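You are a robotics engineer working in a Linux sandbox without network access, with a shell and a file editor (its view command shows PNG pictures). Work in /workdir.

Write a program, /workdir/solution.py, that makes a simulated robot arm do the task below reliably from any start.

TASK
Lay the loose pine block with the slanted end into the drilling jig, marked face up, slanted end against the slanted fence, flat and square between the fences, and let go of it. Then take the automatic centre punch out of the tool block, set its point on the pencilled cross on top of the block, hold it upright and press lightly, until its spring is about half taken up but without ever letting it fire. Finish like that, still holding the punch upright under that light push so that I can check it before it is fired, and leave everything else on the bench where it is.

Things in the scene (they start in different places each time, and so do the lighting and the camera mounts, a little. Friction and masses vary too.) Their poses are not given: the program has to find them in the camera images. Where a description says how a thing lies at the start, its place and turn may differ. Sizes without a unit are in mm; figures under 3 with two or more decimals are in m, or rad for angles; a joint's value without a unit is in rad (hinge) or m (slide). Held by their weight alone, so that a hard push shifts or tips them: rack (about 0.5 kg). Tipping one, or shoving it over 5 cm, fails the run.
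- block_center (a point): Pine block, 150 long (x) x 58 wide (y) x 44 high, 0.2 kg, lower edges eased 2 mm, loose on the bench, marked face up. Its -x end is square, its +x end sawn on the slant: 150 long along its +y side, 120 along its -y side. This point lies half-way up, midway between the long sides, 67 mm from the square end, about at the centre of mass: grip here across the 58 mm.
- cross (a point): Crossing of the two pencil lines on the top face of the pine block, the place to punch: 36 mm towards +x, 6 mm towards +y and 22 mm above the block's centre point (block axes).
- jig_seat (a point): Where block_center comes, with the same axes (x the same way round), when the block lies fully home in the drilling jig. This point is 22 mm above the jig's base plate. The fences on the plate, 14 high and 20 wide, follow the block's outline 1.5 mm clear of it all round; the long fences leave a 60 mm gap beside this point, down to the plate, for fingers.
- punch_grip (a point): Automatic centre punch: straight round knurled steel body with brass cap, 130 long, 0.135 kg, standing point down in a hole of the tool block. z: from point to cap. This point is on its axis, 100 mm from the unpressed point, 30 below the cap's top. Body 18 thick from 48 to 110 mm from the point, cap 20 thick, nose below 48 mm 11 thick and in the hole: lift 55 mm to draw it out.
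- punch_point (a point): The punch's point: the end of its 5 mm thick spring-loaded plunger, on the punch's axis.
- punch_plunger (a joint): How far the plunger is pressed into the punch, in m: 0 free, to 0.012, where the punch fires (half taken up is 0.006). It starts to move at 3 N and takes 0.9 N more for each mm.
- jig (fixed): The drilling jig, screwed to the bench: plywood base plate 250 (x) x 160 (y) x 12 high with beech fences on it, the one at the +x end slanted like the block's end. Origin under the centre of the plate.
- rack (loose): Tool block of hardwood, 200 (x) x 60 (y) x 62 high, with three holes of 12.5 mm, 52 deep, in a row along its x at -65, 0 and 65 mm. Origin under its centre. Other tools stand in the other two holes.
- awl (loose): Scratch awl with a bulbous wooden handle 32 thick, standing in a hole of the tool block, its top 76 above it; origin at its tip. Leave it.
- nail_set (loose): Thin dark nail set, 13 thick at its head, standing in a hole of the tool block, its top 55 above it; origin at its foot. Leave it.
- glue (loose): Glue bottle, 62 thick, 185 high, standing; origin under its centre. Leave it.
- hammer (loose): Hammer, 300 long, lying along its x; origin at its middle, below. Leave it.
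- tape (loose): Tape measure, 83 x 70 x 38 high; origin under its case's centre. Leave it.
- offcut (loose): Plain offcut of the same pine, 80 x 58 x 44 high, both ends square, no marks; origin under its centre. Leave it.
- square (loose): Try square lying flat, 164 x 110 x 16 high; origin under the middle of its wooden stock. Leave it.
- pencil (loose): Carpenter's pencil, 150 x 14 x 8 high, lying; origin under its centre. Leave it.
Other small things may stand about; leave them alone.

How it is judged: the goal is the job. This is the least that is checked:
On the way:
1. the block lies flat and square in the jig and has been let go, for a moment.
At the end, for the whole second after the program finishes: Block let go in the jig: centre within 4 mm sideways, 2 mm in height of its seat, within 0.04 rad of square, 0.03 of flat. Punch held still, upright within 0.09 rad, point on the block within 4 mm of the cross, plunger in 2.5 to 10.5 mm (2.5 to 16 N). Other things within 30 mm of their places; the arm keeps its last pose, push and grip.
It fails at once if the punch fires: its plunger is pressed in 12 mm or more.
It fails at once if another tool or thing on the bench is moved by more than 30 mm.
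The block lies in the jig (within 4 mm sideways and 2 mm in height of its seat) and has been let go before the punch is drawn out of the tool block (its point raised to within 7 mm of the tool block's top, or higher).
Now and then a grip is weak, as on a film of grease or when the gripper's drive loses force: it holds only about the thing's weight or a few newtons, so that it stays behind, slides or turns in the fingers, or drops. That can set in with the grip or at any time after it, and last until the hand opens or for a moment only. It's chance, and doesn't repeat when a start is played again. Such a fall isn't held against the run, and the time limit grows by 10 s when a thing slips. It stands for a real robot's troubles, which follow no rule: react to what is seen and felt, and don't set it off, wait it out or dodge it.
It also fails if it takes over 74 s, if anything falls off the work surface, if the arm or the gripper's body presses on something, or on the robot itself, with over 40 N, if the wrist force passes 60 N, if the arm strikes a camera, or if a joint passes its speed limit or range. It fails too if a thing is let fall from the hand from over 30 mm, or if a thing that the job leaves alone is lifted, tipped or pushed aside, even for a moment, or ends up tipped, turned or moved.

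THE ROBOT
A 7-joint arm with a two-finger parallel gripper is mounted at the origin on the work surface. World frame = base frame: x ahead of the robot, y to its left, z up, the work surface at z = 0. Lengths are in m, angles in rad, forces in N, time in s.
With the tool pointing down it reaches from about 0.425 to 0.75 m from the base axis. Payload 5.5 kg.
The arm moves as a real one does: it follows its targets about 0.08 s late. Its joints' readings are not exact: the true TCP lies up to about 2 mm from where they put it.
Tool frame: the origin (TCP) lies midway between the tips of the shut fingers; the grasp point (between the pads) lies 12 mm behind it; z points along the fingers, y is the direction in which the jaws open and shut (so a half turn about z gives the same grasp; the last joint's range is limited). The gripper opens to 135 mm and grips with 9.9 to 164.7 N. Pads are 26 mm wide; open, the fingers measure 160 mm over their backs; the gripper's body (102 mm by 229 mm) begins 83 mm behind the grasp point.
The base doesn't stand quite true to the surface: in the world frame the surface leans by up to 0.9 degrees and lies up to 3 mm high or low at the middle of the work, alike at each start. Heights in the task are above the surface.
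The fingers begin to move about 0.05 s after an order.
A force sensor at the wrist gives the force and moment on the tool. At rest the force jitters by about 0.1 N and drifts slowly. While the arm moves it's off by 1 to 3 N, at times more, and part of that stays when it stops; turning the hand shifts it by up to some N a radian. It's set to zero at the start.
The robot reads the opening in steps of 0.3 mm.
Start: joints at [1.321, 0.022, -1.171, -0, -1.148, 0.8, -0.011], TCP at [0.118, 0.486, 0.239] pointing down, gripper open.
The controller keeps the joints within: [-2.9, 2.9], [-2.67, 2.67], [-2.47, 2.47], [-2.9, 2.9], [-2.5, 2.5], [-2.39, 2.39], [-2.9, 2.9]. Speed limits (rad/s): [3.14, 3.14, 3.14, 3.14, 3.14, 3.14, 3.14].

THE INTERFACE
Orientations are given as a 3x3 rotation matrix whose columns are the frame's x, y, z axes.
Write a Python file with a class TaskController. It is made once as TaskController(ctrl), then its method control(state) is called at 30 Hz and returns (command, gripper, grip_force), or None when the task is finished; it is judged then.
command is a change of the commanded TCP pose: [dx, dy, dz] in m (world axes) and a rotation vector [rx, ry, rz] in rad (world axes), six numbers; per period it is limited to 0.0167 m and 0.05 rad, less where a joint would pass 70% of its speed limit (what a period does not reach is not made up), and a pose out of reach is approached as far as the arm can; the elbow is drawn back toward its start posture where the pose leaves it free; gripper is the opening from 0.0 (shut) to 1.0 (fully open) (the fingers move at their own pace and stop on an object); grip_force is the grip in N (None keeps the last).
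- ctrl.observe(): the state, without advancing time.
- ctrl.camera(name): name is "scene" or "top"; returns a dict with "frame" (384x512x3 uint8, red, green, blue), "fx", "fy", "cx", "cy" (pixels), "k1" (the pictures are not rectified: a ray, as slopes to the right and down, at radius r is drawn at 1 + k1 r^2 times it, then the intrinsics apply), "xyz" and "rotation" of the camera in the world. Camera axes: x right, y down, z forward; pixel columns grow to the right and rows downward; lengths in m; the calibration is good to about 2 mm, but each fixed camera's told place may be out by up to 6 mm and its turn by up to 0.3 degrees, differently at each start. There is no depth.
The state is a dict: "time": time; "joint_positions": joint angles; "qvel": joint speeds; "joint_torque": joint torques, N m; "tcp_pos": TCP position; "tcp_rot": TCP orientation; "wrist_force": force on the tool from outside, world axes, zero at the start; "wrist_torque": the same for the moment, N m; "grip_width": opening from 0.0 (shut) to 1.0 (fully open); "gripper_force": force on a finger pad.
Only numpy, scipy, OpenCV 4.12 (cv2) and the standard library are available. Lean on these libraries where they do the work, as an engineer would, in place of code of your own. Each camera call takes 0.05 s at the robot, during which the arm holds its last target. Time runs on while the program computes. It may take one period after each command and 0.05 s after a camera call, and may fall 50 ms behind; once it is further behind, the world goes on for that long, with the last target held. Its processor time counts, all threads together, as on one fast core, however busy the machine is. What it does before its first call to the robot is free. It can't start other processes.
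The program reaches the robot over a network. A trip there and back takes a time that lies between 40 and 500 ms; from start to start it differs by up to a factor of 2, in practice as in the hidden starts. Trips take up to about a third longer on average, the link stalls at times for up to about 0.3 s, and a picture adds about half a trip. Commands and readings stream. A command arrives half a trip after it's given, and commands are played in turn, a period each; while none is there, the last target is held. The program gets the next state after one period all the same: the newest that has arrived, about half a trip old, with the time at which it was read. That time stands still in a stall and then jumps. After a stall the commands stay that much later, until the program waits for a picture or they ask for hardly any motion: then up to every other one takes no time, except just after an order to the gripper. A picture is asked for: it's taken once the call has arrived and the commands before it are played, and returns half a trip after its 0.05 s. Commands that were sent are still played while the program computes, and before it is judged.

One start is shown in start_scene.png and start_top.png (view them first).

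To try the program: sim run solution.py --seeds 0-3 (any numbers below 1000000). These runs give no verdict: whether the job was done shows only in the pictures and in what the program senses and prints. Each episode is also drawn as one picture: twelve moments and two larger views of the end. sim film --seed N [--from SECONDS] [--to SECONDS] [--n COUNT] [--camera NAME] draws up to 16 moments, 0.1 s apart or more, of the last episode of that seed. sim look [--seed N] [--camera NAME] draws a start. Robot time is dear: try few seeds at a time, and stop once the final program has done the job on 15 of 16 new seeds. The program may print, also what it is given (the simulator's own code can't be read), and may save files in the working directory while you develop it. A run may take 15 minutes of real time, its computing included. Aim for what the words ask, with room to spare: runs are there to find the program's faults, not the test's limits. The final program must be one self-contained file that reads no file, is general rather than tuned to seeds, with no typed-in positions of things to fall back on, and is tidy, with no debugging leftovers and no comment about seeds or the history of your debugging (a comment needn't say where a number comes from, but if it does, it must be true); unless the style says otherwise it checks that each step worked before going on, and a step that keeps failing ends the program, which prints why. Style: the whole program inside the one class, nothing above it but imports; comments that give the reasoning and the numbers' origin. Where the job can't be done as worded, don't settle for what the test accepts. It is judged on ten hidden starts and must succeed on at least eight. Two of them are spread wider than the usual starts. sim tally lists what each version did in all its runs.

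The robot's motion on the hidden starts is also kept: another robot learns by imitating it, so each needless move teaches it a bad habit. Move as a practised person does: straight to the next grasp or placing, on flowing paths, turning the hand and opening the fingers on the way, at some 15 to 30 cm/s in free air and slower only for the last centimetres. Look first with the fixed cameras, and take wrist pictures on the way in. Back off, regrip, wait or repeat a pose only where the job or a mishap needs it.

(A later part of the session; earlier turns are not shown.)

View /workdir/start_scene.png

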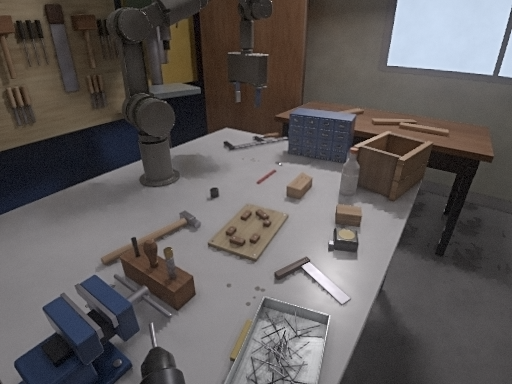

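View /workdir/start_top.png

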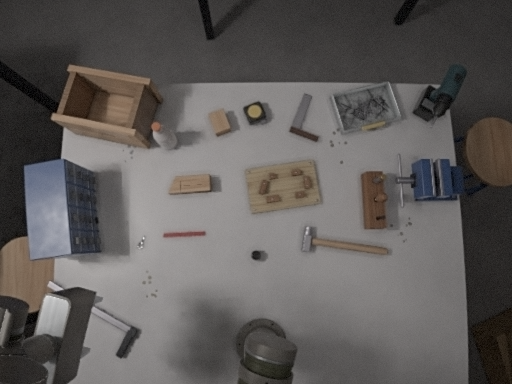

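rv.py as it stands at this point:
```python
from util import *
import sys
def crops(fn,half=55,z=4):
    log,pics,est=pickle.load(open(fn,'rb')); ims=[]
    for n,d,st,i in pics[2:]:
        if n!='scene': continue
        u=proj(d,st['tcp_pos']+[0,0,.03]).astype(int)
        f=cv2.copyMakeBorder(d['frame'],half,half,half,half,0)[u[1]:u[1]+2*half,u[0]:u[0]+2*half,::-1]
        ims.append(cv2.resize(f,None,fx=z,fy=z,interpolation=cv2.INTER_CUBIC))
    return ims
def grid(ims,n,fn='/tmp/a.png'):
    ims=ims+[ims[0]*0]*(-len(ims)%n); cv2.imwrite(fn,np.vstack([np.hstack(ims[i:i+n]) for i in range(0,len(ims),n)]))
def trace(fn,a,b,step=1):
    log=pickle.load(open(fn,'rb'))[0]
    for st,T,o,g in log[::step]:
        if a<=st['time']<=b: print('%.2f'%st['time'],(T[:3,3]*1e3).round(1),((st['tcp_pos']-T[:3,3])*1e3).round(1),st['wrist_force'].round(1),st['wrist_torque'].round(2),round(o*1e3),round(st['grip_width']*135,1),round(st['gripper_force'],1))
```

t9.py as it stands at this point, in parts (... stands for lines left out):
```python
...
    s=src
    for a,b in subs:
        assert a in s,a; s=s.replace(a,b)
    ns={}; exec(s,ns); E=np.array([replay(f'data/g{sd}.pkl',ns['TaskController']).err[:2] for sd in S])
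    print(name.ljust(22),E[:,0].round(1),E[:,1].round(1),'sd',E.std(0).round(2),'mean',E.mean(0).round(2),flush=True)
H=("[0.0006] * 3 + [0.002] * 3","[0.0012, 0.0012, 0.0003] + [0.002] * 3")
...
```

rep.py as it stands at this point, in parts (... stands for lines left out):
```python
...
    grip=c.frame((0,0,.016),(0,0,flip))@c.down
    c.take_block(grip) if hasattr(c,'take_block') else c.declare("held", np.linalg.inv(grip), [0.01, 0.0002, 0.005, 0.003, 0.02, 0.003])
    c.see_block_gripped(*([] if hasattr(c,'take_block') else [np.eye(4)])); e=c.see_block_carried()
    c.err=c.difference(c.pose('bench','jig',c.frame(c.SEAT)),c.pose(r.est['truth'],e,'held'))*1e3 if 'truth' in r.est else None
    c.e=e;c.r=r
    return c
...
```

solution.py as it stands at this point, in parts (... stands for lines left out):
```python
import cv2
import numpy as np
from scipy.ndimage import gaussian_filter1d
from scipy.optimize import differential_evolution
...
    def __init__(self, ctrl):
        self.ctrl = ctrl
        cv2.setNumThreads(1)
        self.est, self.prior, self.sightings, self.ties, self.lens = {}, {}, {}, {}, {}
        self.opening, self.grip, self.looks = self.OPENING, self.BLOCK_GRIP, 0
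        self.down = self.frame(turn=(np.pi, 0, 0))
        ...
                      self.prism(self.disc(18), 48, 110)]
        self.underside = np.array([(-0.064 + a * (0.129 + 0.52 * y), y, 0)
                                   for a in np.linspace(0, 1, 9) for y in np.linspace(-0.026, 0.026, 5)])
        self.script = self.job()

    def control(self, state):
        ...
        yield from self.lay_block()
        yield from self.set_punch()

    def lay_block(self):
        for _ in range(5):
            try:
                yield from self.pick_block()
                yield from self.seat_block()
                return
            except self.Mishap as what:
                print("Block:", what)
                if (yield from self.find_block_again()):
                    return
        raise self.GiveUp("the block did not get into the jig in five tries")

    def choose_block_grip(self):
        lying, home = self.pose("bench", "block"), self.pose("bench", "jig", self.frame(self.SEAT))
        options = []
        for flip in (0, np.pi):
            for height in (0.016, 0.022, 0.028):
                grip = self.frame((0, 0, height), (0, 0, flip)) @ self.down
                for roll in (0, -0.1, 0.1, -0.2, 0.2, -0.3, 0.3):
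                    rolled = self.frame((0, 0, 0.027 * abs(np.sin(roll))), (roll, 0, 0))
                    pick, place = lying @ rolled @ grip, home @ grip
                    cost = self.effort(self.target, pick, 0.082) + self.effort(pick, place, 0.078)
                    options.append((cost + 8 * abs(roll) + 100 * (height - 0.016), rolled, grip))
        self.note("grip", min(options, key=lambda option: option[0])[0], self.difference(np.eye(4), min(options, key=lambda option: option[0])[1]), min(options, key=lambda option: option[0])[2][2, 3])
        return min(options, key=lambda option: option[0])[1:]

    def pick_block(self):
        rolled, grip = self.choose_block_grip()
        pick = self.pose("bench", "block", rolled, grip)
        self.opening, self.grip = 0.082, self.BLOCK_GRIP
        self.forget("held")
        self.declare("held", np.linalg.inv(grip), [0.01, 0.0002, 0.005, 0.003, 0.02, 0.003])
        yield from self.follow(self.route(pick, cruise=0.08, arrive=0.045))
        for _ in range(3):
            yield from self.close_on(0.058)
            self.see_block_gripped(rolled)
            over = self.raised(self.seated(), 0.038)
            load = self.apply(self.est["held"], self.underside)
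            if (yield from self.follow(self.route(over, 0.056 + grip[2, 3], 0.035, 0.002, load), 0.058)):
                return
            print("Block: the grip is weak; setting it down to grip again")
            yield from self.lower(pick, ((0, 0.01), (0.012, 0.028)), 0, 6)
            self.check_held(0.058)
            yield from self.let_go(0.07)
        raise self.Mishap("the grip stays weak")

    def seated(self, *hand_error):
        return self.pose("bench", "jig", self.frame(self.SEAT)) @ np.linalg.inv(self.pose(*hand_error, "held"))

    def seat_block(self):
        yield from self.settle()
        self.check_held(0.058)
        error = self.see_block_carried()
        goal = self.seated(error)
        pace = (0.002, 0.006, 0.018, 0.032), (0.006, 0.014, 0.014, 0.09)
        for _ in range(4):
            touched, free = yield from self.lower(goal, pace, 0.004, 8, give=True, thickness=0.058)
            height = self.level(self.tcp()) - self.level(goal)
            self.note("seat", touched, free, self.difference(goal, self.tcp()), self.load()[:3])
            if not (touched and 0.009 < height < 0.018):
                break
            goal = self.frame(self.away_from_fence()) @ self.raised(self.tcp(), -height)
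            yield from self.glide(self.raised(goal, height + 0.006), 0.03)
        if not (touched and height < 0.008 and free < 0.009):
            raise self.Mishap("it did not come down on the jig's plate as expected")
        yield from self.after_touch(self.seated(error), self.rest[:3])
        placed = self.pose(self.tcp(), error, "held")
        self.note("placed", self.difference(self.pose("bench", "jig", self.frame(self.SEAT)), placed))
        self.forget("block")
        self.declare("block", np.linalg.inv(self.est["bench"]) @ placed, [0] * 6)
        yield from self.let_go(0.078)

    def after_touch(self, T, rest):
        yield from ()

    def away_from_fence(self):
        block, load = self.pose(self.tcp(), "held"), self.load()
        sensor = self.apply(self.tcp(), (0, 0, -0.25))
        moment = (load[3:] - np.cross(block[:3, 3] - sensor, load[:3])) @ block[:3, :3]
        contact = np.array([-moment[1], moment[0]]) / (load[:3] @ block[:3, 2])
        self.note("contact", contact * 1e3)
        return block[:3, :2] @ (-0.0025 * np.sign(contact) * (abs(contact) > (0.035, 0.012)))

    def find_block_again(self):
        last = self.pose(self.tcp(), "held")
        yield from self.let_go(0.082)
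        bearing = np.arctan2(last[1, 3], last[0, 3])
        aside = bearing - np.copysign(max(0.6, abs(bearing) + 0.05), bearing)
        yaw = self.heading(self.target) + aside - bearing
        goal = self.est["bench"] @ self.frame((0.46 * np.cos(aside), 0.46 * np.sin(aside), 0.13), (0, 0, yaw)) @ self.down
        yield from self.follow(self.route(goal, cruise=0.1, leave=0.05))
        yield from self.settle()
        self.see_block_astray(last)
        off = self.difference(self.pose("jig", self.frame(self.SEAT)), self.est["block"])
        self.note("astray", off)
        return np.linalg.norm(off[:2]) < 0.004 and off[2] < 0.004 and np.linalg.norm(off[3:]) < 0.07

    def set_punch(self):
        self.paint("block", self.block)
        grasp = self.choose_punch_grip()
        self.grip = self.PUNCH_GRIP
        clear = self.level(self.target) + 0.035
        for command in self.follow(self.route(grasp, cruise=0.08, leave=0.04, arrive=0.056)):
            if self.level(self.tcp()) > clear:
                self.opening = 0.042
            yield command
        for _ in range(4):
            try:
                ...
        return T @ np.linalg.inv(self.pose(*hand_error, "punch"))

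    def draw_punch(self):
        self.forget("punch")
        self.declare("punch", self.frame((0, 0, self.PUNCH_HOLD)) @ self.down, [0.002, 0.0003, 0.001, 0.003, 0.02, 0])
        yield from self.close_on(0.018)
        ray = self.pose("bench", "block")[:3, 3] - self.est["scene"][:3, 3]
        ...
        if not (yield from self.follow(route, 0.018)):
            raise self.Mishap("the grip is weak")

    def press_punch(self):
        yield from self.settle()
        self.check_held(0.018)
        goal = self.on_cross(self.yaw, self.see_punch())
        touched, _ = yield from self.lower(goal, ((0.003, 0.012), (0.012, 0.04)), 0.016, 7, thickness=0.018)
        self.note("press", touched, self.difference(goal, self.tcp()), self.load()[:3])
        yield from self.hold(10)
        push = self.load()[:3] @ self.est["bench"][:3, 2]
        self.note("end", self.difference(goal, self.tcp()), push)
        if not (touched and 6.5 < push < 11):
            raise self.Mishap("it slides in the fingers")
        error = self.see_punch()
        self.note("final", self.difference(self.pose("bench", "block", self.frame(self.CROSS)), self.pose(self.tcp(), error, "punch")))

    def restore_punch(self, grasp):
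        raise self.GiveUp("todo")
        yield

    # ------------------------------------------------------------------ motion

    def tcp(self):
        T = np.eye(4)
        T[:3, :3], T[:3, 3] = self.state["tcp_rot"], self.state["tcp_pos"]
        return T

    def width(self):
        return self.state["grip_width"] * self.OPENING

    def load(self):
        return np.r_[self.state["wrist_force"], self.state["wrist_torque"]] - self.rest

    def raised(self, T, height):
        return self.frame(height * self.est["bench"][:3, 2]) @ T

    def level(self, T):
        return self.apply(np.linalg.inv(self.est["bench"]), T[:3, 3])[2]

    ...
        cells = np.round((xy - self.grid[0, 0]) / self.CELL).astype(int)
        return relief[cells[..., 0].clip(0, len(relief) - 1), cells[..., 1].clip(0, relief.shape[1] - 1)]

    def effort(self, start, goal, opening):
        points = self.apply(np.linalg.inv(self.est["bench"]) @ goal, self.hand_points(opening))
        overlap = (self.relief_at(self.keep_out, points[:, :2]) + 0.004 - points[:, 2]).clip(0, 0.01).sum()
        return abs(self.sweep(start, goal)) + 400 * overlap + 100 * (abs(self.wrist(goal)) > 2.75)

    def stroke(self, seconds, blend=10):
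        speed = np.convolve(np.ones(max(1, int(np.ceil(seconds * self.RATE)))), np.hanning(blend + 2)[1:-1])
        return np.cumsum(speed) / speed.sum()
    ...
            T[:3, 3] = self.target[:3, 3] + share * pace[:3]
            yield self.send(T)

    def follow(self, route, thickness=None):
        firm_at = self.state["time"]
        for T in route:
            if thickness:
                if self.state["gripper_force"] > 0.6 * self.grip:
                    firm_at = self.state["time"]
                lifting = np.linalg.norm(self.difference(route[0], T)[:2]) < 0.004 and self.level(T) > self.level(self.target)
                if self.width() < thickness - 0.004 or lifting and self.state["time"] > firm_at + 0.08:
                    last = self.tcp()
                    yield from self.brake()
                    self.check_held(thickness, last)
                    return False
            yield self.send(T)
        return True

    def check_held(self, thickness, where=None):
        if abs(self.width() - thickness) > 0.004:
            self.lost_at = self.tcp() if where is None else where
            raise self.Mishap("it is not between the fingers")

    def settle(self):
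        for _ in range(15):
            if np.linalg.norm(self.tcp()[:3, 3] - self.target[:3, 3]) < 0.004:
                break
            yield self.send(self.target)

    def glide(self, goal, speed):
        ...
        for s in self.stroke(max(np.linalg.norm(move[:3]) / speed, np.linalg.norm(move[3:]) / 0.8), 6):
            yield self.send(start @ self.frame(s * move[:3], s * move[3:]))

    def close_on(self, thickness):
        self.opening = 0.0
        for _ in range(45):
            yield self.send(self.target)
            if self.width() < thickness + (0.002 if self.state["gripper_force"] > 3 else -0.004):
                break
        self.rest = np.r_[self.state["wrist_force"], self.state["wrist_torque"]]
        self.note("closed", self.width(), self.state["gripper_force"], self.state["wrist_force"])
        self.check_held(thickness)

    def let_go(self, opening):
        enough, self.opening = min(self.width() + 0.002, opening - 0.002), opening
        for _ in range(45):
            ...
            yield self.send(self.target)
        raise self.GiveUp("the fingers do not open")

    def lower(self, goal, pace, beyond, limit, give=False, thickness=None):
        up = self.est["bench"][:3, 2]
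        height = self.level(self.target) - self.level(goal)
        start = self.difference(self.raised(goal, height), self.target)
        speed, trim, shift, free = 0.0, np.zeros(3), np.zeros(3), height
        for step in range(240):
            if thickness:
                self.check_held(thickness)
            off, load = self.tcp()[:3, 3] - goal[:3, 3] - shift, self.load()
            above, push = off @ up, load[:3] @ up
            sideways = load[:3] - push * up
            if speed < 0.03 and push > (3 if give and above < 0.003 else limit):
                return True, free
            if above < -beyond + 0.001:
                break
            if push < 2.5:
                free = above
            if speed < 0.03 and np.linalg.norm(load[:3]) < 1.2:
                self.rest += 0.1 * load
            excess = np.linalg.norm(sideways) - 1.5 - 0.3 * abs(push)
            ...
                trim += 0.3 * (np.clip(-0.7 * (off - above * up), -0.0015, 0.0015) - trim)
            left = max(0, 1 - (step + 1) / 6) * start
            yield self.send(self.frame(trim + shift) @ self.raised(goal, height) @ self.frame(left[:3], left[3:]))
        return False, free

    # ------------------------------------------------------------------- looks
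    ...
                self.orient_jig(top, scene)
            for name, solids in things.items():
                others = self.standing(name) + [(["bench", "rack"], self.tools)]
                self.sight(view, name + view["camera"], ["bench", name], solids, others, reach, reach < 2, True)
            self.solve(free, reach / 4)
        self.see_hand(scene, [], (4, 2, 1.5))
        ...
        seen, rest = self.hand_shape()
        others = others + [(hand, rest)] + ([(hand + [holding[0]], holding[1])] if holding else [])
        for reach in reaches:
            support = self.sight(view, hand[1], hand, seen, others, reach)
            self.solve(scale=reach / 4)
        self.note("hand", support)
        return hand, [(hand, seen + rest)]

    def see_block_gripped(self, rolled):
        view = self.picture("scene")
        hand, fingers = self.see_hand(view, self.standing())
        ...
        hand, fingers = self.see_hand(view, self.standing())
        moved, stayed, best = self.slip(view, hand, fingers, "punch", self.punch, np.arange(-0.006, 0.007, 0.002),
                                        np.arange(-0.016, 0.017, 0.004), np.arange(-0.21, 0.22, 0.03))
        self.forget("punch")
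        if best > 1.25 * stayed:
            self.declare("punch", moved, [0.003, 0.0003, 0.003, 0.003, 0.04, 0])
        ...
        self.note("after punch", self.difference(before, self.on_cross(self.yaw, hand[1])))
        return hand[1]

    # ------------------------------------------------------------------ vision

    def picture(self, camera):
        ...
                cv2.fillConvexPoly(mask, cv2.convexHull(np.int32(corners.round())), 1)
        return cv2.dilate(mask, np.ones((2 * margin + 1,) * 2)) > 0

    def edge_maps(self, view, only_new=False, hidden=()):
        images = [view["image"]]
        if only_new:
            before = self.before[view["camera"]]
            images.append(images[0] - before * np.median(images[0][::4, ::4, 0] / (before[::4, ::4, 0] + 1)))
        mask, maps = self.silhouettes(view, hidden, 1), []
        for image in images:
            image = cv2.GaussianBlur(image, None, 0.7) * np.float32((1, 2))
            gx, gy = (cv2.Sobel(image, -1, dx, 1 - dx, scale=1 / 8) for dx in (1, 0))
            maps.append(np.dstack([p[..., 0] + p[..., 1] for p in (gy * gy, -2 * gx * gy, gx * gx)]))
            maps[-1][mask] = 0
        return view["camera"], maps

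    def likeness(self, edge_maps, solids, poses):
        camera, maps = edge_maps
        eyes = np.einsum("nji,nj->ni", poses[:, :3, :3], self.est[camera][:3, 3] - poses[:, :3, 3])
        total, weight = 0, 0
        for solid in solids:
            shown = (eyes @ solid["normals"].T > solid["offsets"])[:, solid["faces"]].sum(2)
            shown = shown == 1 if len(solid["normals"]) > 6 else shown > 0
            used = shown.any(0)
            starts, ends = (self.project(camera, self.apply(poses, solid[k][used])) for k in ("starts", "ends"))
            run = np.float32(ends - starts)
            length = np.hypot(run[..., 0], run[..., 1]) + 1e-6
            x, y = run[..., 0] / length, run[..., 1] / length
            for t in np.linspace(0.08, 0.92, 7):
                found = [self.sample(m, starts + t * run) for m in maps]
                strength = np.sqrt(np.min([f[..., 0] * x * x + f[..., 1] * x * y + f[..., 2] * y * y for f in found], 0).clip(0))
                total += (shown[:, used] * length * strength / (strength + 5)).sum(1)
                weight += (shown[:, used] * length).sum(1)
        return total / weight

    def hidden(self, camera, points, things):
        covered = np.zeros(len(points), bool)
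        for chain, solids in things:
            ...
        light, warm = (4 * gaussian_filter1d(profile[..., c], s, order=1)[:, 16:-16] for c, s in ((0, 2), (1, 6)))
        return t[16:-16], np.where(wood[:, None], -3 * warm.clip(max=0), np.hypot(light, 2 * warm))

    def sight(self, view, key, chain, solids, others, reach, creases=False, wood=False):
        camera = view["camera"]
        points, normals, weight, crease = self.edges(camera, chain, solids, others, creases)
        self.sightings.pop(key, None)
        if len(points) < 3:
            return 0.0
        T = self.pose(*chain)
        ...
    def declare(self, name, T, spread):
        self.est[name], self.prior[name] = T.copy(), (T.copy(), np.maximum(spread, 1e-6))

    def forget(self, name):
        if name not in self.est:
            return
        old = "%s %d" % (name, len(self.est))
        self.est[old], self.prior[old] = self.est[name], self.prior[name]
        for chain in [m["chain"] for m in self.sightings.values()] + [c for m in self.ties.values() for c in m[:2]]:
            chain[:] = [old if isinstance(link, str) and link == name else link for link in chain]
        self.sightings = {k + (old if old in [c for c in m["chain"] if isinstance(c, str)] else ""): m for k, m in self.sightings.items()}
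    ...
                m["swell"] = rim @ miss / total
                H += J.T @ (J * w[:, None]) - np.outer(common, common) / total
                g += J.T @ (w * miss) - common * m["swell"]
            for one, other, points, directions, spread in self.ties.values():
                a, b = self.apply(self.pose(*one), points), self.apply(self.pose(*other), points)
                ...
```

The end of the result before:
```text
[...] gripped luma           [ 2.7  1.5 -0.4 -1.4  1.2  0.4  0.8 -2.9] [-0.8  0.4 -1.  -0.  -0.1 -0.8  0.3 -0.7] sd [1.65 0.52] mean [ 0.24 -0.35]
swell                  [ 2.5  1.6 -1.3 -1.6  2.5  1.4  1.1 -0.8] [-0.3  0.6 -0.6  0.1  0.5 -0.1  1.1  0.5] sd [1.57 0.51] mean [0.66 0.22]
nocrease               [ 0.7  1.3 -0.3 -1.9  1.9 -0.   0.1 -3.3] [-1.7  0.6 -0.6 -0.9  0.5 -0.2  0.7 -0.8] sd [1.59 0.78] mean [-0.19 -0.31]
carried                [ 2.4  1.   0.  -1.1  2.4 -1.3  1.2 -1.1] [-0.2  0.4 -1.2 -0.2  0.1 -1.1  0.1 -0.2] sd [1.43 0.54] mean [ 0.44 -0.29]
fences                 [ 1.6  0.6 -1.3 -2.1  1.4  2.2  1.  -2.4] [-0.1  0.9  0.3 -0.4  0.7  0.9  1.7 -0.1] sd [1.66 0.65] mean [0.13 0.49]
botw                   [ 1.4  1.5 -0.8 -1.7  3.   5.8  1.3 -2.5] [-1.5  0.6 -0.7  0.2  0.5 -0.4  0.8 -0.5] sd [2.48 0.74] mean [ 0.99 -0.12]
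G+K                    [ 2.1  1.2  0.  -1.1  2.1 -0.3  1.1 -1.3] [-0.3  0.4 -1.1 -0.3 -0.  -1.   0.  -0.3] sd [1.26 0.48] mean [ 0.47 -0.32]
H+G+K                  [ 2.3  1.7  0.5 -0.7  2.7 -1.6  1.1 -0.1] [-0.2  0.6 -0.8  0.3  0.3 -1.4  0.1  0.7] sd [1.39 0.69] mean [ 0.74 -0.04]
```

```bash
cd /workdir; cat > t10.py <<'E'
from rep import *
from rv import grid
S=[5,6,9,10,11,13,14,15,16,17]
ims=[]
for sd in S:
    c=replay(f'data/g{sd}.pkl'); v=c.views[3]; hand=[c.tcp(),c.e]; fingers=[(hand,sum(c.hand_shape(),[]))]
    true=c.est['held'].copy(); out=[]
    for dx,dz,p in((0,0,0),(0,.005,0),(0,.012,0),(0,.02,0),(0,0,.1),(0,0,-.1),(0,.005,.25),(0,.005,-.25),(.005,.005,0)):
        D=c.frame((dx,0,dz-.012),(0,p,0))@c.frame((0,0,.012)); c.est['held']=np.linalg.inv(D)@true
        m,a,b=c.slip(v,hand,fingers,'held',c.block,np.arange(-0.006, 0.007, 0.003),np.arange(-0.0025, 0.026, 0.0025), np.arange(-0.4, 0.41, 0.04))
        e=c.difference(true,m); out.append('%.2f(%3.0f %3.0f %4.0f)'%(b/a,e[0]*1e3,e[2]*1e3,e[4]*1e3))
    print(sd,*out); c.est['held']=true
    cam,maps=c.edge_maps(v,True,fingers); E=np.sqrt(np.minimum(*[m[...,0]+m[...,2] for m in maps])); E=np.dstack([E/(E+5)*255]*3)
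    u=c.project('scene',c.apply(c.pose(*hand,'held'),(0,0,.02))).astype(int)
    for im in (v['rgb'][...,::-1]*190/v['white'],E):
        im=cv2.resize(np.clip(im,0,255).astype(np.uint8)[u[1]-32:u[1]+32,u[0]-32:u[0]+32],None,fx=6,fy=6,interpolation=cv2.INTER_CUBIC)
        for p in c.project('scene',c.apply(c.pose(*hand,'held'),c.block[0]['starts'])): cv2.circle(im,tuple(((p-u+32.5)*6).astype(int)),2,(0,255,0),-1)
        ims.append(im)
grid(ims[0::2][:5]+ims[1::2][:5]+ims[0::2][5:]+ims[1::2][5:],5)
E
OMP_NUM_THREADS=1 python3 t10.py
```

View /tmp/a.png

```text
5 1.02( -5  -2   80) 1.13( -1  -2   40) 1.57( -1  -3   40) 1.97( -0  -3   40) 1.13(  2  -2   20) 1.09(  2  -2   20) 1.29( -1  -2   30) 1.54(  3  -2   10) 1.22(  1  -3   40)
6 1.05( -3  -5  120) 1.17( -3  -5  120) 1.47( -2  -5  120) 1.81( -4  -5  120) 1.07( -3  -5  100) 1.10( -3  -5  100) 1.31( -3  -5  110) 1.51( -3  -5  130) 1.28(  2  -7   -0)
9 1.11(  1  -7   80) 1.22(  1  -7   80) 1.71(  2  -8   80) 2.21( -1  -5   80) 1.14(  1  -7   60) 1.23(  1  -7   60) 1.55(  1  -7   90) 1.61(  1  -7   70) 1.16( -1  -4   80)
10 1.07( -3  -4  120) 1.12( -3  -4  120) 1.64( -5  -3  120) 2.15( -4  -5  120) 1.19( -3  -5  100) 1.09( -3  -5  100) 1.38( -3  -5  110) 1.70( -2  -5   90) 1.20( -4  -5  120)
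11 1.05(  2  -3   40) 1.15(  2  -3   40) 1.48(  1  -3  120) 1.73(  2  -3   80) 1.14( -1  -2  140) 1.05( -1  -2  140) 1.31( -1  -5  150) 1.43(  2  -3   50) 1.16( -2  -3  160)
13 1.05(  1  -5   80) 1.14( -2  -5   80) 1.53( -1  -5   80) 1.97( -1  -5   80) 1.10( -3  -5  100) 1.12( -3  -5  100) 1.39( -2  -5   70) 1.38( -2  -5   90) 1.20(  0  -5   80)
14 1.12(  3 -19 -320) 1.46(  1 -20 -280) 1.91(  0 -13 -360) 2.52(  3  -5   -0) 1.29(  3 -20 -300) 1.31(  3 -20 -300) 1.39(  1 -20 -290) 1.80(  3  -5   10) 1.54(  7 -18 -360)
15 1.03( -1  -3   40) 1.12( -1  -3   40) 1.52( -1  -3   40) 1.95( -0  -3   40) 1.09( -1  -3   20) 1.09( -1  -3   20) 1.37( -1  -3   30) 1.55( -1  -3   50) 1.34(  2  -2   -0)
16 1.02( -2  -3   80) 1.12( -2  -3   80) 1.54( -1  -3   80) 2.05( -1  -3   80) 1.11( -2  -3   60) 1.06( -2  -3   60) 1.30( -2  -3   70) 1.56( -1  -3   50) 1.28(  1  -3   40)
17 1.04(  4  -5   80) 1.11( -1  -6  160) 1.50(  1  -4  120) 1.98(  2  -3  120) 1.10(  3  -3  100) 1.09(  3  -3  100) 1.26(  5  -3   30) 1.50( -1  -6  170) 1.18(  2  -4  120)
```

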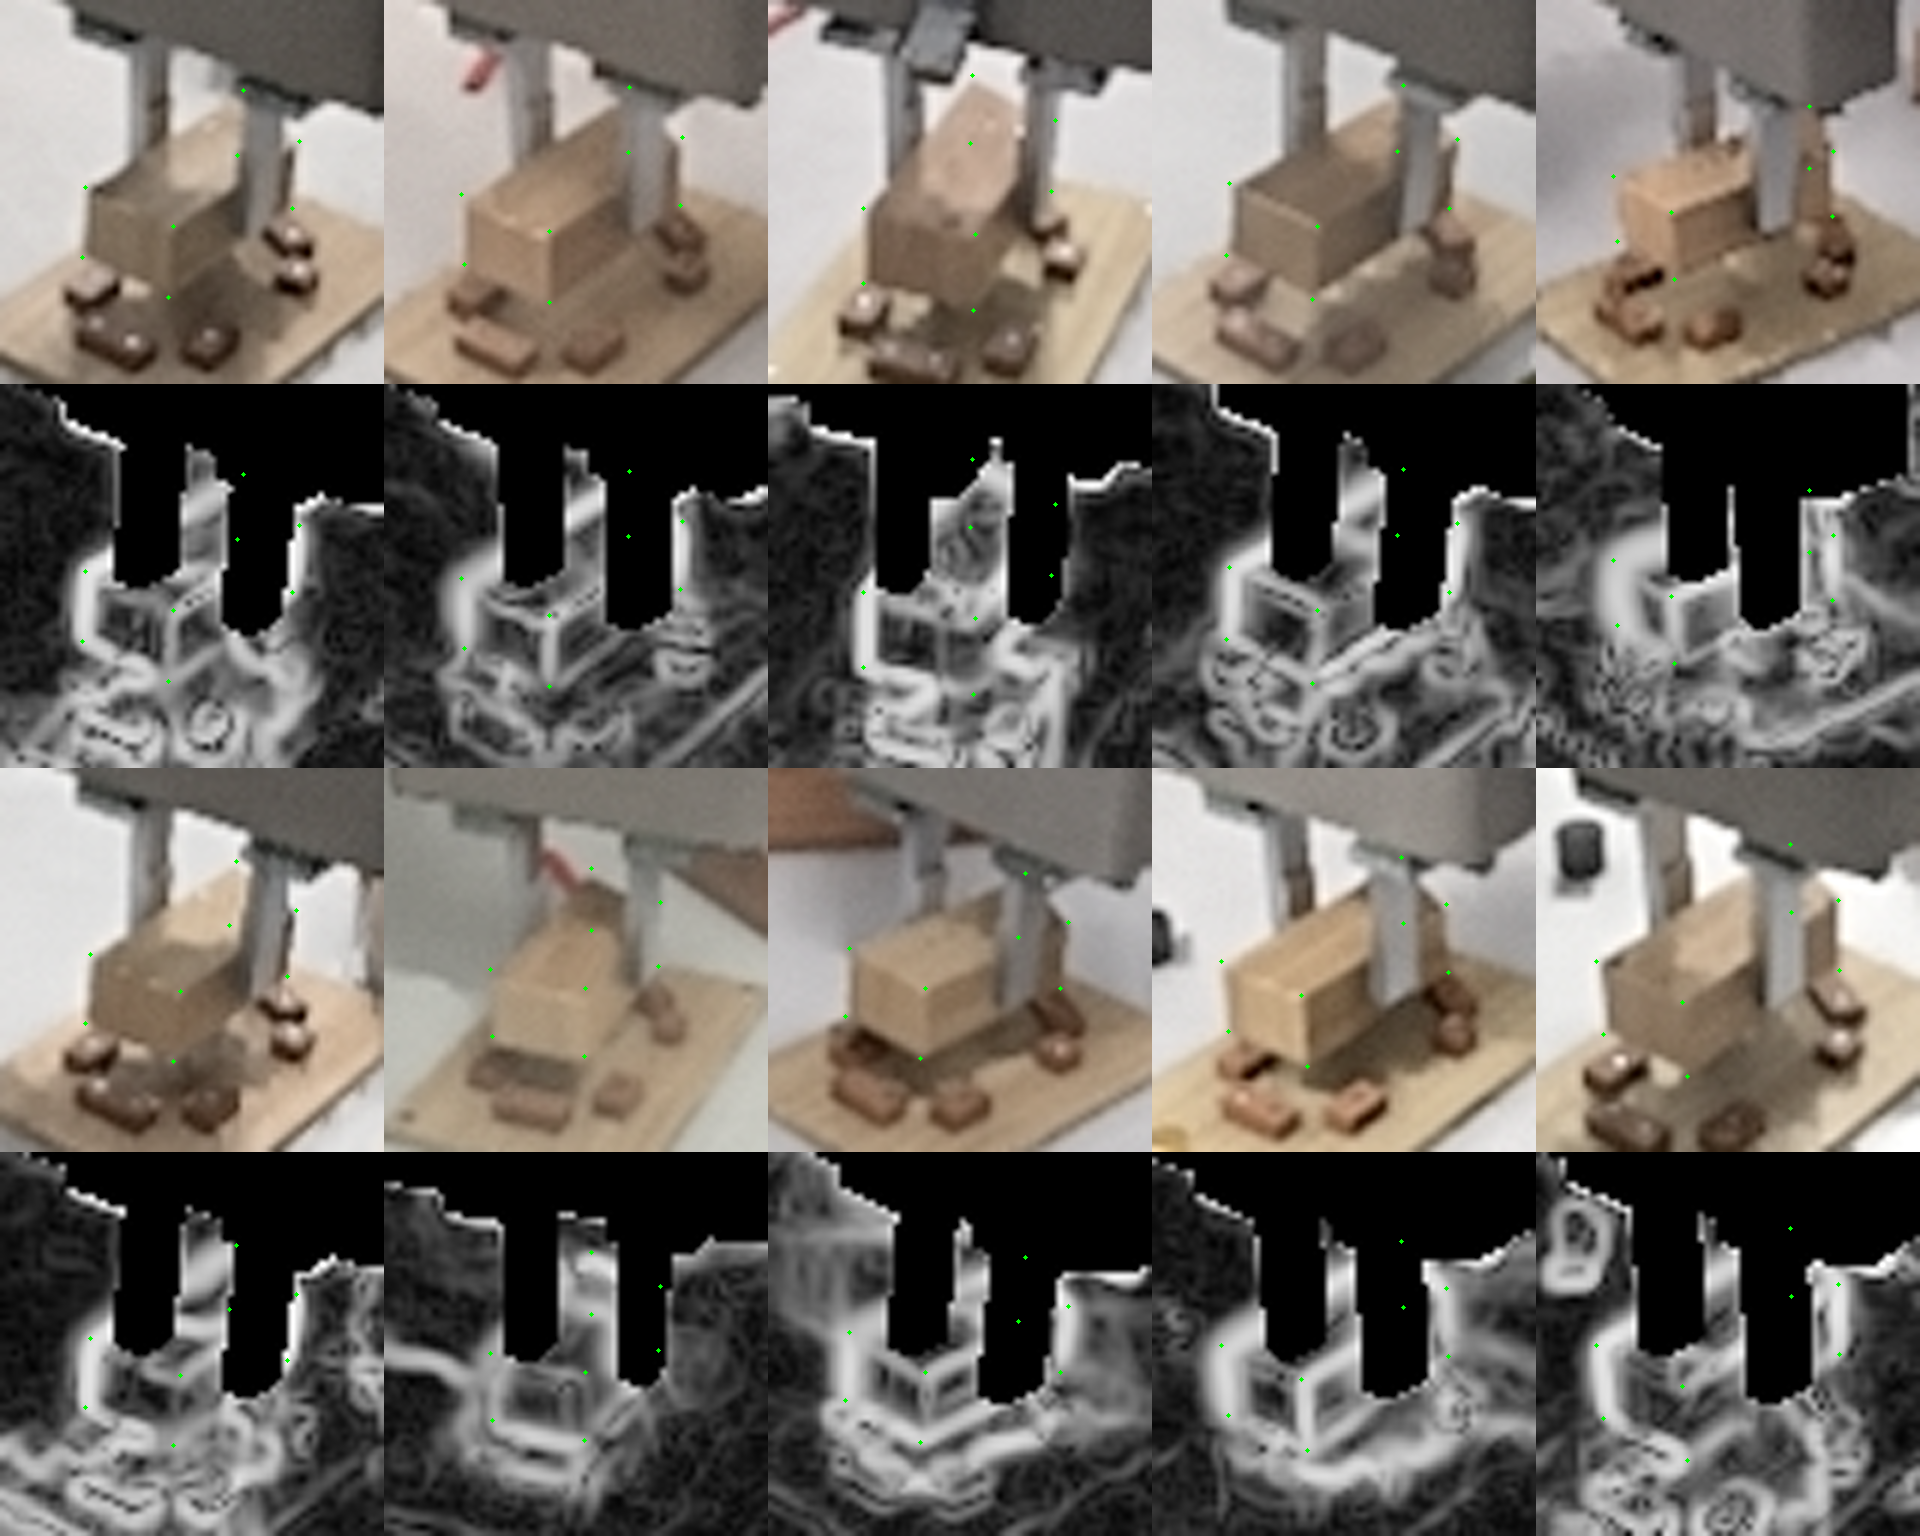

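```bash
cd /workdir; python3 - <<'E'
s=open('solution.py').read()
def between(a,b,new):
    global s
    i=s.index(a); j=s.index(b,i); s=s[:i]+new+s[j:]

between("    def lay_block(self):","    def away_from_fence",'''    def lay_block(self):
        for _ in range(5):
            try:
                yield from self.pick_block()
                yield from self.seat_block()
                return
            except self.Mishap as what:
                print("Block:", what)
                if (yield from self.find_block_again()):
                    return
        raise self.GiveUp("the block did not get into the jig in five tries")

    def plan_block_grip(self):
        lying, home = self.pose("bench", "block"), self.pose("bench", "jig", self.frame(self.SEAT))

        def cost(option):
            shift, height, flip = option
            grip = self.frame((0, 0, height), (0, 0, flip)) @ self.down
            pick = lying @ self.frame((0, shift, 0)) @ grip
            return (self.effort(self.target, pick, 0.082) + self.effort(pick, home @ grip, 0.078)
                    + 100 * (height - 0.016) + (2 + 20 * abs(shift) if shift else 0))

        shifts = (0, -0.02, 0.02, -0.035, 0.035, -0.05, 0.05) if self.level(lying) < 0.002 else (0,)
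        shift, height, flip = min(product(shifts, (0.016, 0.022, 0.028), (0, np.pi)), key=cost)
        self.note("grip", shift, height, flip, cost((shift, height, flip)))
        return shift, self.frame((0, 0, height), (0, 0, flip)) @ self.down

    def pick_block(self):
        shift, grip = self.plan_block_grip()
        lying = self.pose("bench", "block")
        self.moved = self.frame((0, shift, 0))
        pick = lying @ self.moved @ grip
        self.opening, self.grip = 0.082, self.BLOCK_GRIP
        self.take_block(grip)
        if shift:
            leaning = [lying @ self.frame((0, 0.005 * np.sign(shift), 0.004), (-roll * np.sign(shift), 0, 0)) @ grip
                       for roll in (0.15, 0.25, 0.35)]
            first = min(leaning, key=lambda T: self.overlap(T, 0.082))
            yield from self.follow(self.route(first, cruise=0.08, arrive=0.05))
            yield from self.glide(pick, 0.06)
        else:
            yield from self.follow(self.route(pick, cruise=0.08, arrive=0.045))
        for _ in range(3):
            yield from self.close_on(0.058)
            self.see_block_gripped()
            over = self.raised(self.seated(), 0.038)
            load = self.apply(self.est["held"], self.underside)
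            if (yield from self.follow(self.route(over, 0.056 + grip[2, 3], 0.035, 0.002, load), 0.058)):
                return
            print("Block: the grip is weak; setting it down to grip again")
            yield from self.lower(pick, ((0, 0.012), (0.012, 0.028)), 0, 8, 0.058)
            yield from self.let_go(0.074)
        raise self.Mishap("the grip stays weak")

    def take_block(self, grip):
        self.archive("held")
        self.declare("held", np.linalg.inv(grip), [0.01, 0.0002, 0.005, 0.003, 0.02, 0.003])
        self.archive("slip")
        self.declare("slip", np.eye(4), [0] * 6)

    def seated(self, *hand_error):
        return self.pose("bench", "jig", self.frame(self.SEAT)) @ np.linalg.inv(self.pose(*hand_error, "held", "slip"))

    def seat_block(self):
        yield from self.settle()
        self.check_held(0.058)
        error = self.see_block_carried()
        goal = self.seated(error)
        pace = (0.002, 0.006, 0.018, 0.032), (0.006, 0.014, 0.014, 0.09)
        for _ in range(4):
            touched, resisted = yield from self.lower(goal, pace, 0.006, 8, 0.058, give=True)
            height = self.level(self.tcp()) - self.level(goal)
            self.note("seat", touched, resisted, self.difference(goal, self.tcp()), self.load()[:3])
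            if not (touched and 0.009 < height < 0.018):
                break
            goal = self.frame(self.away_from_fence()) @ self.raised(self.tcp(), -height)
            yield from self.glide(self.raised(goal, height + 0.006), 0.03)
        yield from self.after_touch(self.seated(error), self.rest[:3])
        last = self.pose(self.tcp(), error, "held", "slip")
        self.note("placed", self.difference(self.pose("bench", "jig", self.frame(self.SEAT)), last))
        yield from self.let_go(0.078)
        if not (touched and abs(height) < 0.004 and resisted < 0.005):
            if not self.in_seat(self.find_resting(last, [self.picture("scene")], 0.012, 0.12)):
                raise self.Mishap("it does not lie in the jig")
        self.block_is_home(last)

    def in_seat(self, T):
        off = self.difference(self.pose("jig", self.frame(self.SEAT)), T)
        self.note("in seat?", off)
        return np.hypot(*off[:2]) < 0.005 and off[2] < 0.002 and np.linalg.norm(off[3:]) < 0.06

    def block_is_home(self, last):
        seat = self.pose("jig", self.frame(self.SEAT))
        off = self.difference(self.est["bench"] @ seat, last)[:2].clip(-0.0025, 0.0025) * (0.5, 0.7)
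        self.archive("block")
        self.declare("block", seat @ self.frame((*off, 0)), [0.001, 0.0006, 0, 0, 0, 0.005])

    def after_touch(self, T, rest):
        yield from ()

''')
s=s.replace('''block, load = self.pose(self.tcp(), "held"), self.load()''','''block, load = self.pose(self.tcp(), "held", "slip"), self.load()''')
between("    def find_block_again","    def set_punch",'''    def find_block_again(self):
        last = self.pose(self.firm_pose, "held", "slip")
        yield from self.let_go(0.082)
        bearing = np.arctan2(last[1, 3], last[0, 3])
        aside = bearing - np.copysign(max(0.6, abs(bearing) + 0.05), bearing)
        yaw = self.heading(self.target) + aside - np.arctan2(self.target[1, 3], self.target[0, 3])
        goal = self.est["bench"] @ self.frame((0.46 * np.cos(aside), 0.46 * np.sin(aside), 0.13), (0, 0, yaw)) @ self.down
        yield from self.follow(self.route(goal, cruise=0.1, leave=0.05))
        yield from self.settle()
        views = [self.picture("top"), self.picture("scene")]
        found = self.find_resting(last, views, 0.06, 0.6)
        if self.in_seat(found):
            self.block_is_home(self.est["bench"] @ found)
            return True
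        self.archive("block")
        self.declare("block", found, [0.003, 0.003, 0.0005, 0.005, 0.005, 0.02])
        others = [([self.tcp()], sum(self.hand_shape(), [])), (["bench", "jig"], self.fences)] + self.standing("block")
        for view in views:
            self.sight(view, ["bench", "block"], self.block, others, 1.5, creases=True)
        self.solve(["block"])
        return False

''')
between("    def restore_punch","    # ------------------------------------------------------------------ motion",'''    def restore_punch(self, grasp):
        if abs(self.width() - 0.018) > 0.004:
            if np.linalg.norm(self.difference(grasp, self.firm_pose)[:2]) > 0.004:
                raise self.GiveUp("the punch has fallen out of the hand")
        else:
            goal = grasp
            if np.linalg.norm(self.difference(grasp, self.target)[:2]) > 0.006:
                upright = grasp @ self.frame((0, 0, self.PUNCH_HOLD)) @ self.down
                goal = upright @ np.linalg.inv(self.est["punch"])
                route = self.route(self.raised(goal, 0.058), self.PUNCH_HOLD + 0.085, 0.02, 0.004, [self.est["punch"][:3, 3]])
                yield from self.follow(route)
                yield from self.hold(8)
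                self.tare()
            yield from self.lower(goal, ((0.003, 0.012), (0.012, 0.028)), 0.012, 6, give=True)
            self.note("restored", self.difference(goal, self.tcp()), self.load()[:3])
            if self.level(self.tcp()) > self.level(goal) + 0.02:
                raise self.GiveUp("the punch will not go back into its hole for a fresh grip")
        yield from self.let_go(0.042)
        yield from self.glide(grasp, 0.08)

''')
between("    def press_punch","    def restore_punch",'''    def press_punch(self):
        yield from self.settle()
        self.check_held(0.018)
        self.tare()
        goal = self.on_cross(self.yaw, self.see_punch())
        touched, resisted = yield from self.lower(goal, ((0.003, 0.012), (0.012, 0.029)), 0.018, 7, 0.018)
        self.note("press", touched, resisted, self.difference(goal, self.tcp()), self.load()[:3])
        yield from self.hold(10)
        if touched and self.push() < 7.5:
            touched, _ = yield from self.lower(self.target, ((0,), (0.005,)), 0.006, 7.9, 0.018)
            yield from self.hold(10)
        error = self.see_punch()
        off = self.difference(self.pose("bench", "block", self.frame(self.CROSS)), self.pose(self.tcp(), error, "punch"))
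        lean = np.linalg.norm(np.cross(self.pose(self.tcp(), "punch")[:3, 2], self.est["bench"][:3, 2]))
        self.note("final", off, lean, self.push())
        if not (touched and 6.5 < self.push() < 11.5):
            self.est["punch"] = self.est["punch"] @ self.frame((0, 0, min(0, off[2]) * -1 - 0.001))
            raise self.Mishap("it slides in the fingers under the push")
        if np.hypot(*off[:2]) > 0.003 or lean > 0.06:
            raise self.Mishap("it has shifted off the cross")

'''.replace("min(0, off[2]) * -1 - 0.001","max(0, -off[2] - 0.002)"))
s=s.replace('self.forget("punch")\n        self.declare("punch", self.frame((0, 0, self.PUNCH_HOLD))','self.archive("punch")\n        self.declare("punch", self.frame((0, 0, self.PUNCH_HOLD))')
between("    def effort(","    def stroke",'''    def overlap(self, T, opening):
        points = self.apply(np.linalg.inv(self.est["bench"]) @ T, self.hand_points(opening))
        return (self.relief_at(self.keep_out, points[:, :2]) + 0.004 - points[:, 2]).clip(0, 0.01).sum()

    def effort(self, start, goal, opening):
        return abs(self.sweep(start, goal)) + 400 * self.overlap(goal, opening) + 100 * (abs(self.wrist(goal)) > 2.75)

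''')
between("    def follow(","    def settle",'''    def follow(self, route, thickness=None):
        firm_at = self.state["time"]
        for T in route:
            if thickness:
                if self.state["gripper_force"] > 0.6 * self.grip:
                    firm_at = self.state["time"]
                lifting = np.linalg.norm(self.difference(route[0], T)[:2]) < 0.004 and self.level(T) > self.level(self.target)
                if not self.holding(thickness) or lifting and self.state["time"] > firm_at + 0.08:
                    yield from self.brake()
                    self.check_held(thickness)
                    return False
            yield self.send(T)
        return True

    def holding(self, thickness):
        held = abs(self.width() - thickness) < 0.005
        if held:
            self.firm_pose = self.tcp()
        return held

    def check_held(self, thickness):
        if not self.holding(thickness):
            raise self.Mishap("it is not between the fingers")

''')
between("    def close_on","    def let_go",'''    def close_on(self, thickness):
        self.opening, self.firm_pose = 0.0, self.tcp()
        for _ in range(45):
            yield self.send(self.target)
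            if self.state["gripper_force"] > 3 and self.width() < thickness + 0.005 or self.width() < thickness - 0.005:
                break
        self.tare()
        self.note("closed", self.width(), self.state["gripper_force"], self.state["wrist_force"])
        self.check_held(thickness)

''')
s=s.replace('''    def raised(self''','''    def tare(self):
        self.rest = np.r_[self.state["wrist_force"], self.state["wrist_torque"]]

    def push(self):
        return self.load()[:3] @ self.est["bench"][:3, 2]

    def raised(self''')
s=s.replace("def lower(self, goal, pace, beyond, limit, give=False, thickness=None):","def lower(self, goal, pace, beyond, limit, thickness=None, give=False):")
s=s.replace("speed, trim, shift, free = 0.0, np.zeros(3), np.zeros(3), height","speed, trim, shift, resisted, above = 0.0, np.zeros(3), np.zeros(3), 0.0, height")
s=s.replace("""            above, push = off @ up, load[:3] @ up
""","""            was, above, push = above, off @ up, self.push()
""").replace("return True, free","return True, resisted").replace("return False, free","return False, resisted").replace("""            if push < 2.5:
                free = above
""","""            if speed < 0.03 and push > 2.5:
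                resisted += was - above
""")
between("    def see_block_gripped","    # ------------------------------------------------------------------ vision",'''    def see_block_gripped(self):
        view = self.picture("scene")
        hand, fingers = self.see_hand(view, self.standing())
        points = np.array([(0, 0, 0), (-0.06, 0, 0), (0.06, 0, 0)])
        axes = self.pose("bench", "block")[:3, :3].T[[0, 2, 2]]
        self.ties = [(hand + ["held"], ["bench", "block", self.moved], points, axes, 0.0006)]
        self.solve()
        for reach in (2, 1.5):
            self.sight(view, hand + ["held"], self.block, fingers + self.standing("block"), reach, creases=True)
            self.solve()
        self.note("held", self.difference(self.prior["held"][0], self.est["held"]))

    def find_slip(self, view, hand, name, solids, slides, drops, turns):
        moves = np.array([(0, 0, 0), *product(slides, drops, turns)])
        T, pads = np.tile(np.eye(4), (len(moves), 1, 1)), np.array([0, 0, -0.012])
        T[:, :3, :3] = Rotation.from_euler("y", moves[:, 2]).as_matrix()
        T[:, :3, 3] = np.insert(moves[:, :2], 1, 0, axis=1) + pads - T[:, :3, :3] @ pads
        side = self.apply(np.linalg.inv(self.tcp()), self.est["scene"][:3, 3])[1]
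        in_front = [solid for solid in sum(self.hand_shape(), []) if solid["centre"][1] * np.sign(side) > -0.02]
        scores = self.likeness(self.edge_maps(view, True, [(hand, in_front)]), solids, self.pose(*hand) @ T @ self.est[name])
        self.note("slip?", name, scores[0], scores.max(), moves[scores.argmax()] * 1e3)
        self.dbg = T[scores.argmax()] @ self.est[name], scores[0], scores.max()
        return T[scores.argmax()] @ self.est[name] if scores.max() > 1.25 * scores[0] else None

    def see_block_carried(self):
        before = self.seated()
        view = self.picture("scene")
        self.tare()
        hand, fingers = self.see_hand(view, self.standing("block"), holding=("held", self.block))
        moved = self.find_slip(view, hand, "held", self.block, np.arange(-0.006, 0.007, 0.003),
                               np.arange(0, 0.026, 0.0025), np.arange(-0.4, 0.41, 0.04))
        if moved is None:
            self.declare("slip", np.eye(4), [0.0005, 0, 0.002, 0, 0.01, 0])
        else:
            print("Block: it has moved in the fingers")
            self.declare("slip", np.linalg.inv(self.est["held"]) @ moved, [0.003, 0, 0.003, 0, 0.04, 0])
        for reach in (1.5, 1.2):
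            self.sight(view, hand + ["held", "slip"], self.block, fingers + self.standing("block"), reach, creases=True)
            self.solve(scale=reach / 4)
        self.note("carried", self.difference(before, self.seated(hand[1])), self.difference(np.eye(4), self.est["slip"]))
        return hand[1]

    def find_resting(self, last, views, reach, turn):
        maps = [self.edge_maps(view, True, [([self.tcp()], sum(self.hand_shape(), []))]) for view in views]

        def resting(places, steps):
            T = np.tile(np.eye(4), (len(places), 1, 1))
            T[:, :2, 3], T[:, :3, :3] = places[:, :2], Rotation.from_euler("z", places[:, 2]).as_matrix()
            ground = self.relief_at(self.relief, self.apply(T, self.underside)[..., :2]).clip(max=0.062)
            slopes = np.array(list(product(np.linspace(-0.3, 0.3, steps), np.linspace(-0.5, 0.5, steps))))
            rises = np.float32(slopes @ self.underside[:, :2].T)
            lifts = np.array([(ground - rise).max(1) for rise in rises]) + 0.002 * abs(slopes).sum(1)[:, None]
            T[:, 2, 3] = lifts.min(0)
            T[:, :3, :3] = T[:, :3, :3] @ Rotation.from_euler("yx", np.arctan(slopes[lifts.argmin(0)]) * (-1, 1)).as_matrix()
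            return T

        def misfit(places, steps=17):
            T = self.est["bench"] @ resting(places.T, steps)
            return -np.mean([self.likeness(m, self.block, T) for m in maps], 0)

        last = np.linalg.inv(self.est["bench"]) @ last
        centre, span = np.r_[last[:2, 3], np.arctan2(last[1, 0], last[0, 0])], np.array([reach, reach, turn])
        n = 2 * int(min(reach / 0.003, 9)) + 1
        guesses = centre + span * np.mgrid[-1:1:n * 1j, -1:1:n * 1j, -1:1:(n - 6) * 1j].reshape(3, -1).T
        best = guesses[np.argsort(misfit(guesses.T, 7))[:40]]
        fit = differential_evolution(misfit, np.c_[centre - 1.2 * span, centre + 1.2 * span], init=best, maxiter=12,
                                     tol=0, rng=0, polish=False, vectorized=True, updating="deferred")
        self.note("resting fit", -fit.fun, (fit.x - centre) * 1e3)
        if -fit.fun < 0.3 and len(views) > 1:
            raise self.GiveUp("the block is lost from view or has fallen on its side")
        return resting(fit.x[None], 33)[0]

    def see_punch(self):
        before = self.on_cross(self.yaw)
        view = self.picture("scene")
        hand, fingers = self.see_hand(view, self.standing())
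        moved = self.find_slip(view, hand, "punch", self.punch, np.arange(-0.006, 0.007, 0.002), [0],
                               np.arange(-0.3, 0.31, 0.02))
        self.archive("punch")
        if moved is not None:
            self.declare("punch", moved, [0.003, 0.0003, 0, 0.003, 0.04, 0])
        for reach in (2, 1.2):
            self.sight(view, hand + ["punch"], self.punch, fingers, reach)
            self.solve(["punch"], reach / 4)
        self.note("after punch", self.difference(before, self.on_cross(self.yaw, hand[1])))
        return hand[1]

''')
s=s.replace("[0.002, 0.0003, 0.001, 0.003, 0.02, 0]","[0.002, 0.0003, 0, 0.003, 0.02, 0]")
between("    def edge_maps","    def hidden(",'''    def edge_maps(self, view, only_new=False, hidden=()):
        images = [view["image"]]
        if only_new:
            before = self.before[view["camera"]]
            images.append(images[0] - before * np.median(images[0][::4, ::4, 0] / (before[::4, ::4, 0] + 1)))
        maps = []
        for image in images:
            gx, gy = (cv2.Scharr(image * np.float32((1, 1.5)), -1, dx, 1 - dx, scale=1 / 32) for dx in (1, 0))
            maps.append(np.dstack([p[..., 0] + p[..., 1] for p in (gy * gy, -2 * gx * gy, gx * gx)]))
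        return view["camera"], maps, np.float32(~self.silhouettes(view, hidden, 1))

    def likeness(self, edge_maps, solids, poses):
        camera, maps, open_view = edge_maps
        eyes = np.einsum("nji,nj->ni", poses[:, :3, :3], self.est[camera][:3, 3] - poses[:, :3, 3])
        total, weight = 0, 10
        for solid in solids:
            shown = (eyes @ solid["normals"].T > solid["offsets"])[:, solid["faces"]].sum(2)
            shown = shown == 1 if len(solid["normals"]) > 6 else shown > 0
            used = shown.any(0)
            starts, ends = (np.float32(self.project(camera, self.apply(poses, solid[k][used]))) for k in ("starts", "ends"))
            run = ends - starts
            length = np.hypot(run[..., 0], run[..., 1]) + 1e-6
            x, y = run[..., 0] / length, run[..., 1] / length
            for t in np.linspace(0.08, 0.92, 7):
                found = [self.sample(m, starts + t * run) for m in maps]
                strength = np.sqrt(np.min([f[..., 0] * x * x + f[..., 1] * x * y + f[..., 2] * y * y for f in found], 0).clip(0))
                share = shown[:, used] * length * self.sample(open_view, starts + t * run) / 7
                total += (share * strength / (strength + 8)).sum(1)
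                weight += share.sum(1)
        return total / weight

''')
# sightings are keyed by camera and the names in their chain
s=s.replace("def sight(self, view, key, chain,","def sight(self, view, chain,").replace("        self.sightings.pop(key, None)\n","        key = (camera, *(link for link in chain if isinstance(link, str)))\n        self.sightings.pop(key, None)\n")
s=s.replace('self.sight(view, name + view["camera"], ["bench"','self.sight(view, ["bench"').replace("self.sight(view, hand[1], hand,","self.sight(view, hand,")
between("    def forget(","    def pose(",'''    def archive(self, name):
        if name in self.est:
            old = "%s %d" % (name, len(self.est))
            self.est[old], self.prior[old] = self.est[name], self.prior[name]

            def renamed(links):
                return [old if isinstance(link, str) and link == name else link for link in links]

            self.sightings = {tuple(renamed(key)): dict(m, chain=renamed(m["chain"])) for key, m in self.sightings.items()}
            self.ties = [(renamed(one), renamed(other), *rest) for one, other, *rest in self.ties]

''')
s=s.replace("self.ties.values()","self.ties").replace("self.est, self.prior, self.sightings, self.ties, self.lens = {}, {}, {}, {}, {}","self.est, self.prior, self.sightings, self.lens, self.ties = {}, {}, {}, {}, []")
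s=s.replace("import cv2\n","from itertools import product\n\nimport cv2\n",1).replace("z - 121","z - 122")
s=s.replace("        self.script = self.job()","        self.moved = np.eye(4)\n        self.script = self.job()")
open('solution.py','w').write(s)
r=open('rep.py').read()
r=r.replace("c.pose(r.est['truth'],e,'held'))","c.pose(r.est['truth'],e,'held','slip'))")
open('rep.py','w').write(r)
t=open('t10.py').read()
t=t.replace("m,a,b=c.slip(v,hand,fingers,'held'","c.find_slip(v,hand,'held'").replace("np.arange(-0.4, 0.41, 0.04))","np.arange(-0.4, 0.41, 0.04)); m,a,b=c.dbg").replace("print(sd,*out)","print(sd,*out,c.err[:3].round(1) if c.err is not None else '')")
t=t[:t.index("    cam,maps")]
open('t10.py','w').write(t)
E
OMP_NUM_THREADS=1 python3 t10.py
```

```text
5 1.00(  1   3  -40) 1.07(  1   3  -40) 1.48(  1   2  -40) 1.66(  0   0   -0) 1.10(  1   3  -20) 1.08(  1   3  -20) 1.23(  0   0  -10) 1.44(  1   3  -30) 1.22(  2   0   -0) [ 2.2 -0.7  5.9]
6 1.03(  1  -3  -40) 1.24(  1  -3  -40) 1.54(  1  -1  -40) 1.73(  0  -3  -40) 1.05(  1  -3  -20) 1.16(  1  -3  -20) 1.19(  0  -3  -10) 1.51(  1  -3  -30) 1.39( -0  -2  -40) [ 2.8  3.1 13.6]
9 1.01(  4  -0  -40) 1.11(  4  -0  -40) 1.38(  4  -1  -40) 1.67(  3  -0  -40) 1.09(  4  -0  -20) 1.14(  4  -0  -20) 1.53(  3  -2   10) 1.32(  4  -0  -50) 1.07(  1  -0    0) [1.3 0.4 0. ]
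10 1.00(  0  -0    0) 1.10(  0  -0   -0) 1.63( -1  -0   40) 1.82(  0  -0   -0) 1.13( -1   0   20) 1.15( -1   0   20) 1.28( -1   0   30) 1.62( -0   0   10) 1.27( -2  -0   40) [-0.1 -1.1  0.3]
11 1.00(  0   0   -0) 1.10(  0   0   -0) 1.38( -0  -0   -0) 1.54(  0   0   -0) 1.08( -1  -0   20) 1.05( -1  -0   20) 1.25(  0   0  -10) 1.47( -0  -0   10) 1.13( -2  -0   40) [-0.8 -0.2  1.2]
13 1.01(  4   0  -40) 1.08(  4   0  -40) 1.40(  3  -0   -0) 1.58(  3   0  -40) 1.05( -1  -0   20) 1.09( -1  -0   20) 1.20(  3   0  -10) 1.37(  4   0  -30) 1.20(  3   0  -40) [ 1.9 -0.2  2.6]
14 1.02(  3  -3   -0) 1.34(  3  -3   -0) 1.75(  3  -3   -0) 2.21(  3  -3   -0) 1.17( -1  -2   20) 1.25( -1  -2   20) 1.28(  2  -5   30) 1.79(  3  -5   10) 1.45(  2  -3   -0) [-0.8 -0.9  1. ]
15 1.00(  4   0  -40) 1.12(  4   0  -40) 1.54(  4  -0  -40) 1.76(  3   0  -40) 1.14(  4   0  -20) 1.10(  4   0  -20) 1.31(  3   0  -10) 1.57(  4   0  -30) 1.24(  3   0  -40) [ 1.2 -0.1 -0.3]
16 1.00(  0   0   -0) 1.12(  0   0   -0) 1.45(  0  -0   -0) 1.73(  0   0   -0) 1.07( -1  -0   20) 1.10( -1  -0   20) 1.21( -1  -0   30) 1.53( -0  -0   10) 1.26( -1  -0   -0) [10.2  0.7  8.8]
17 1.00(  1   3  -40) 1.05(  1   3  -40) 1.43(  4   2  -40) 1.65(  3   3  -40) 1.05(  2   3  -60) 1.07(  2   3  -60) 1.20(  1   3  -50) 1.44(  4   3  -30) 1.18(  3   3  -40) [-1.5 -0.7  2.8]
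```

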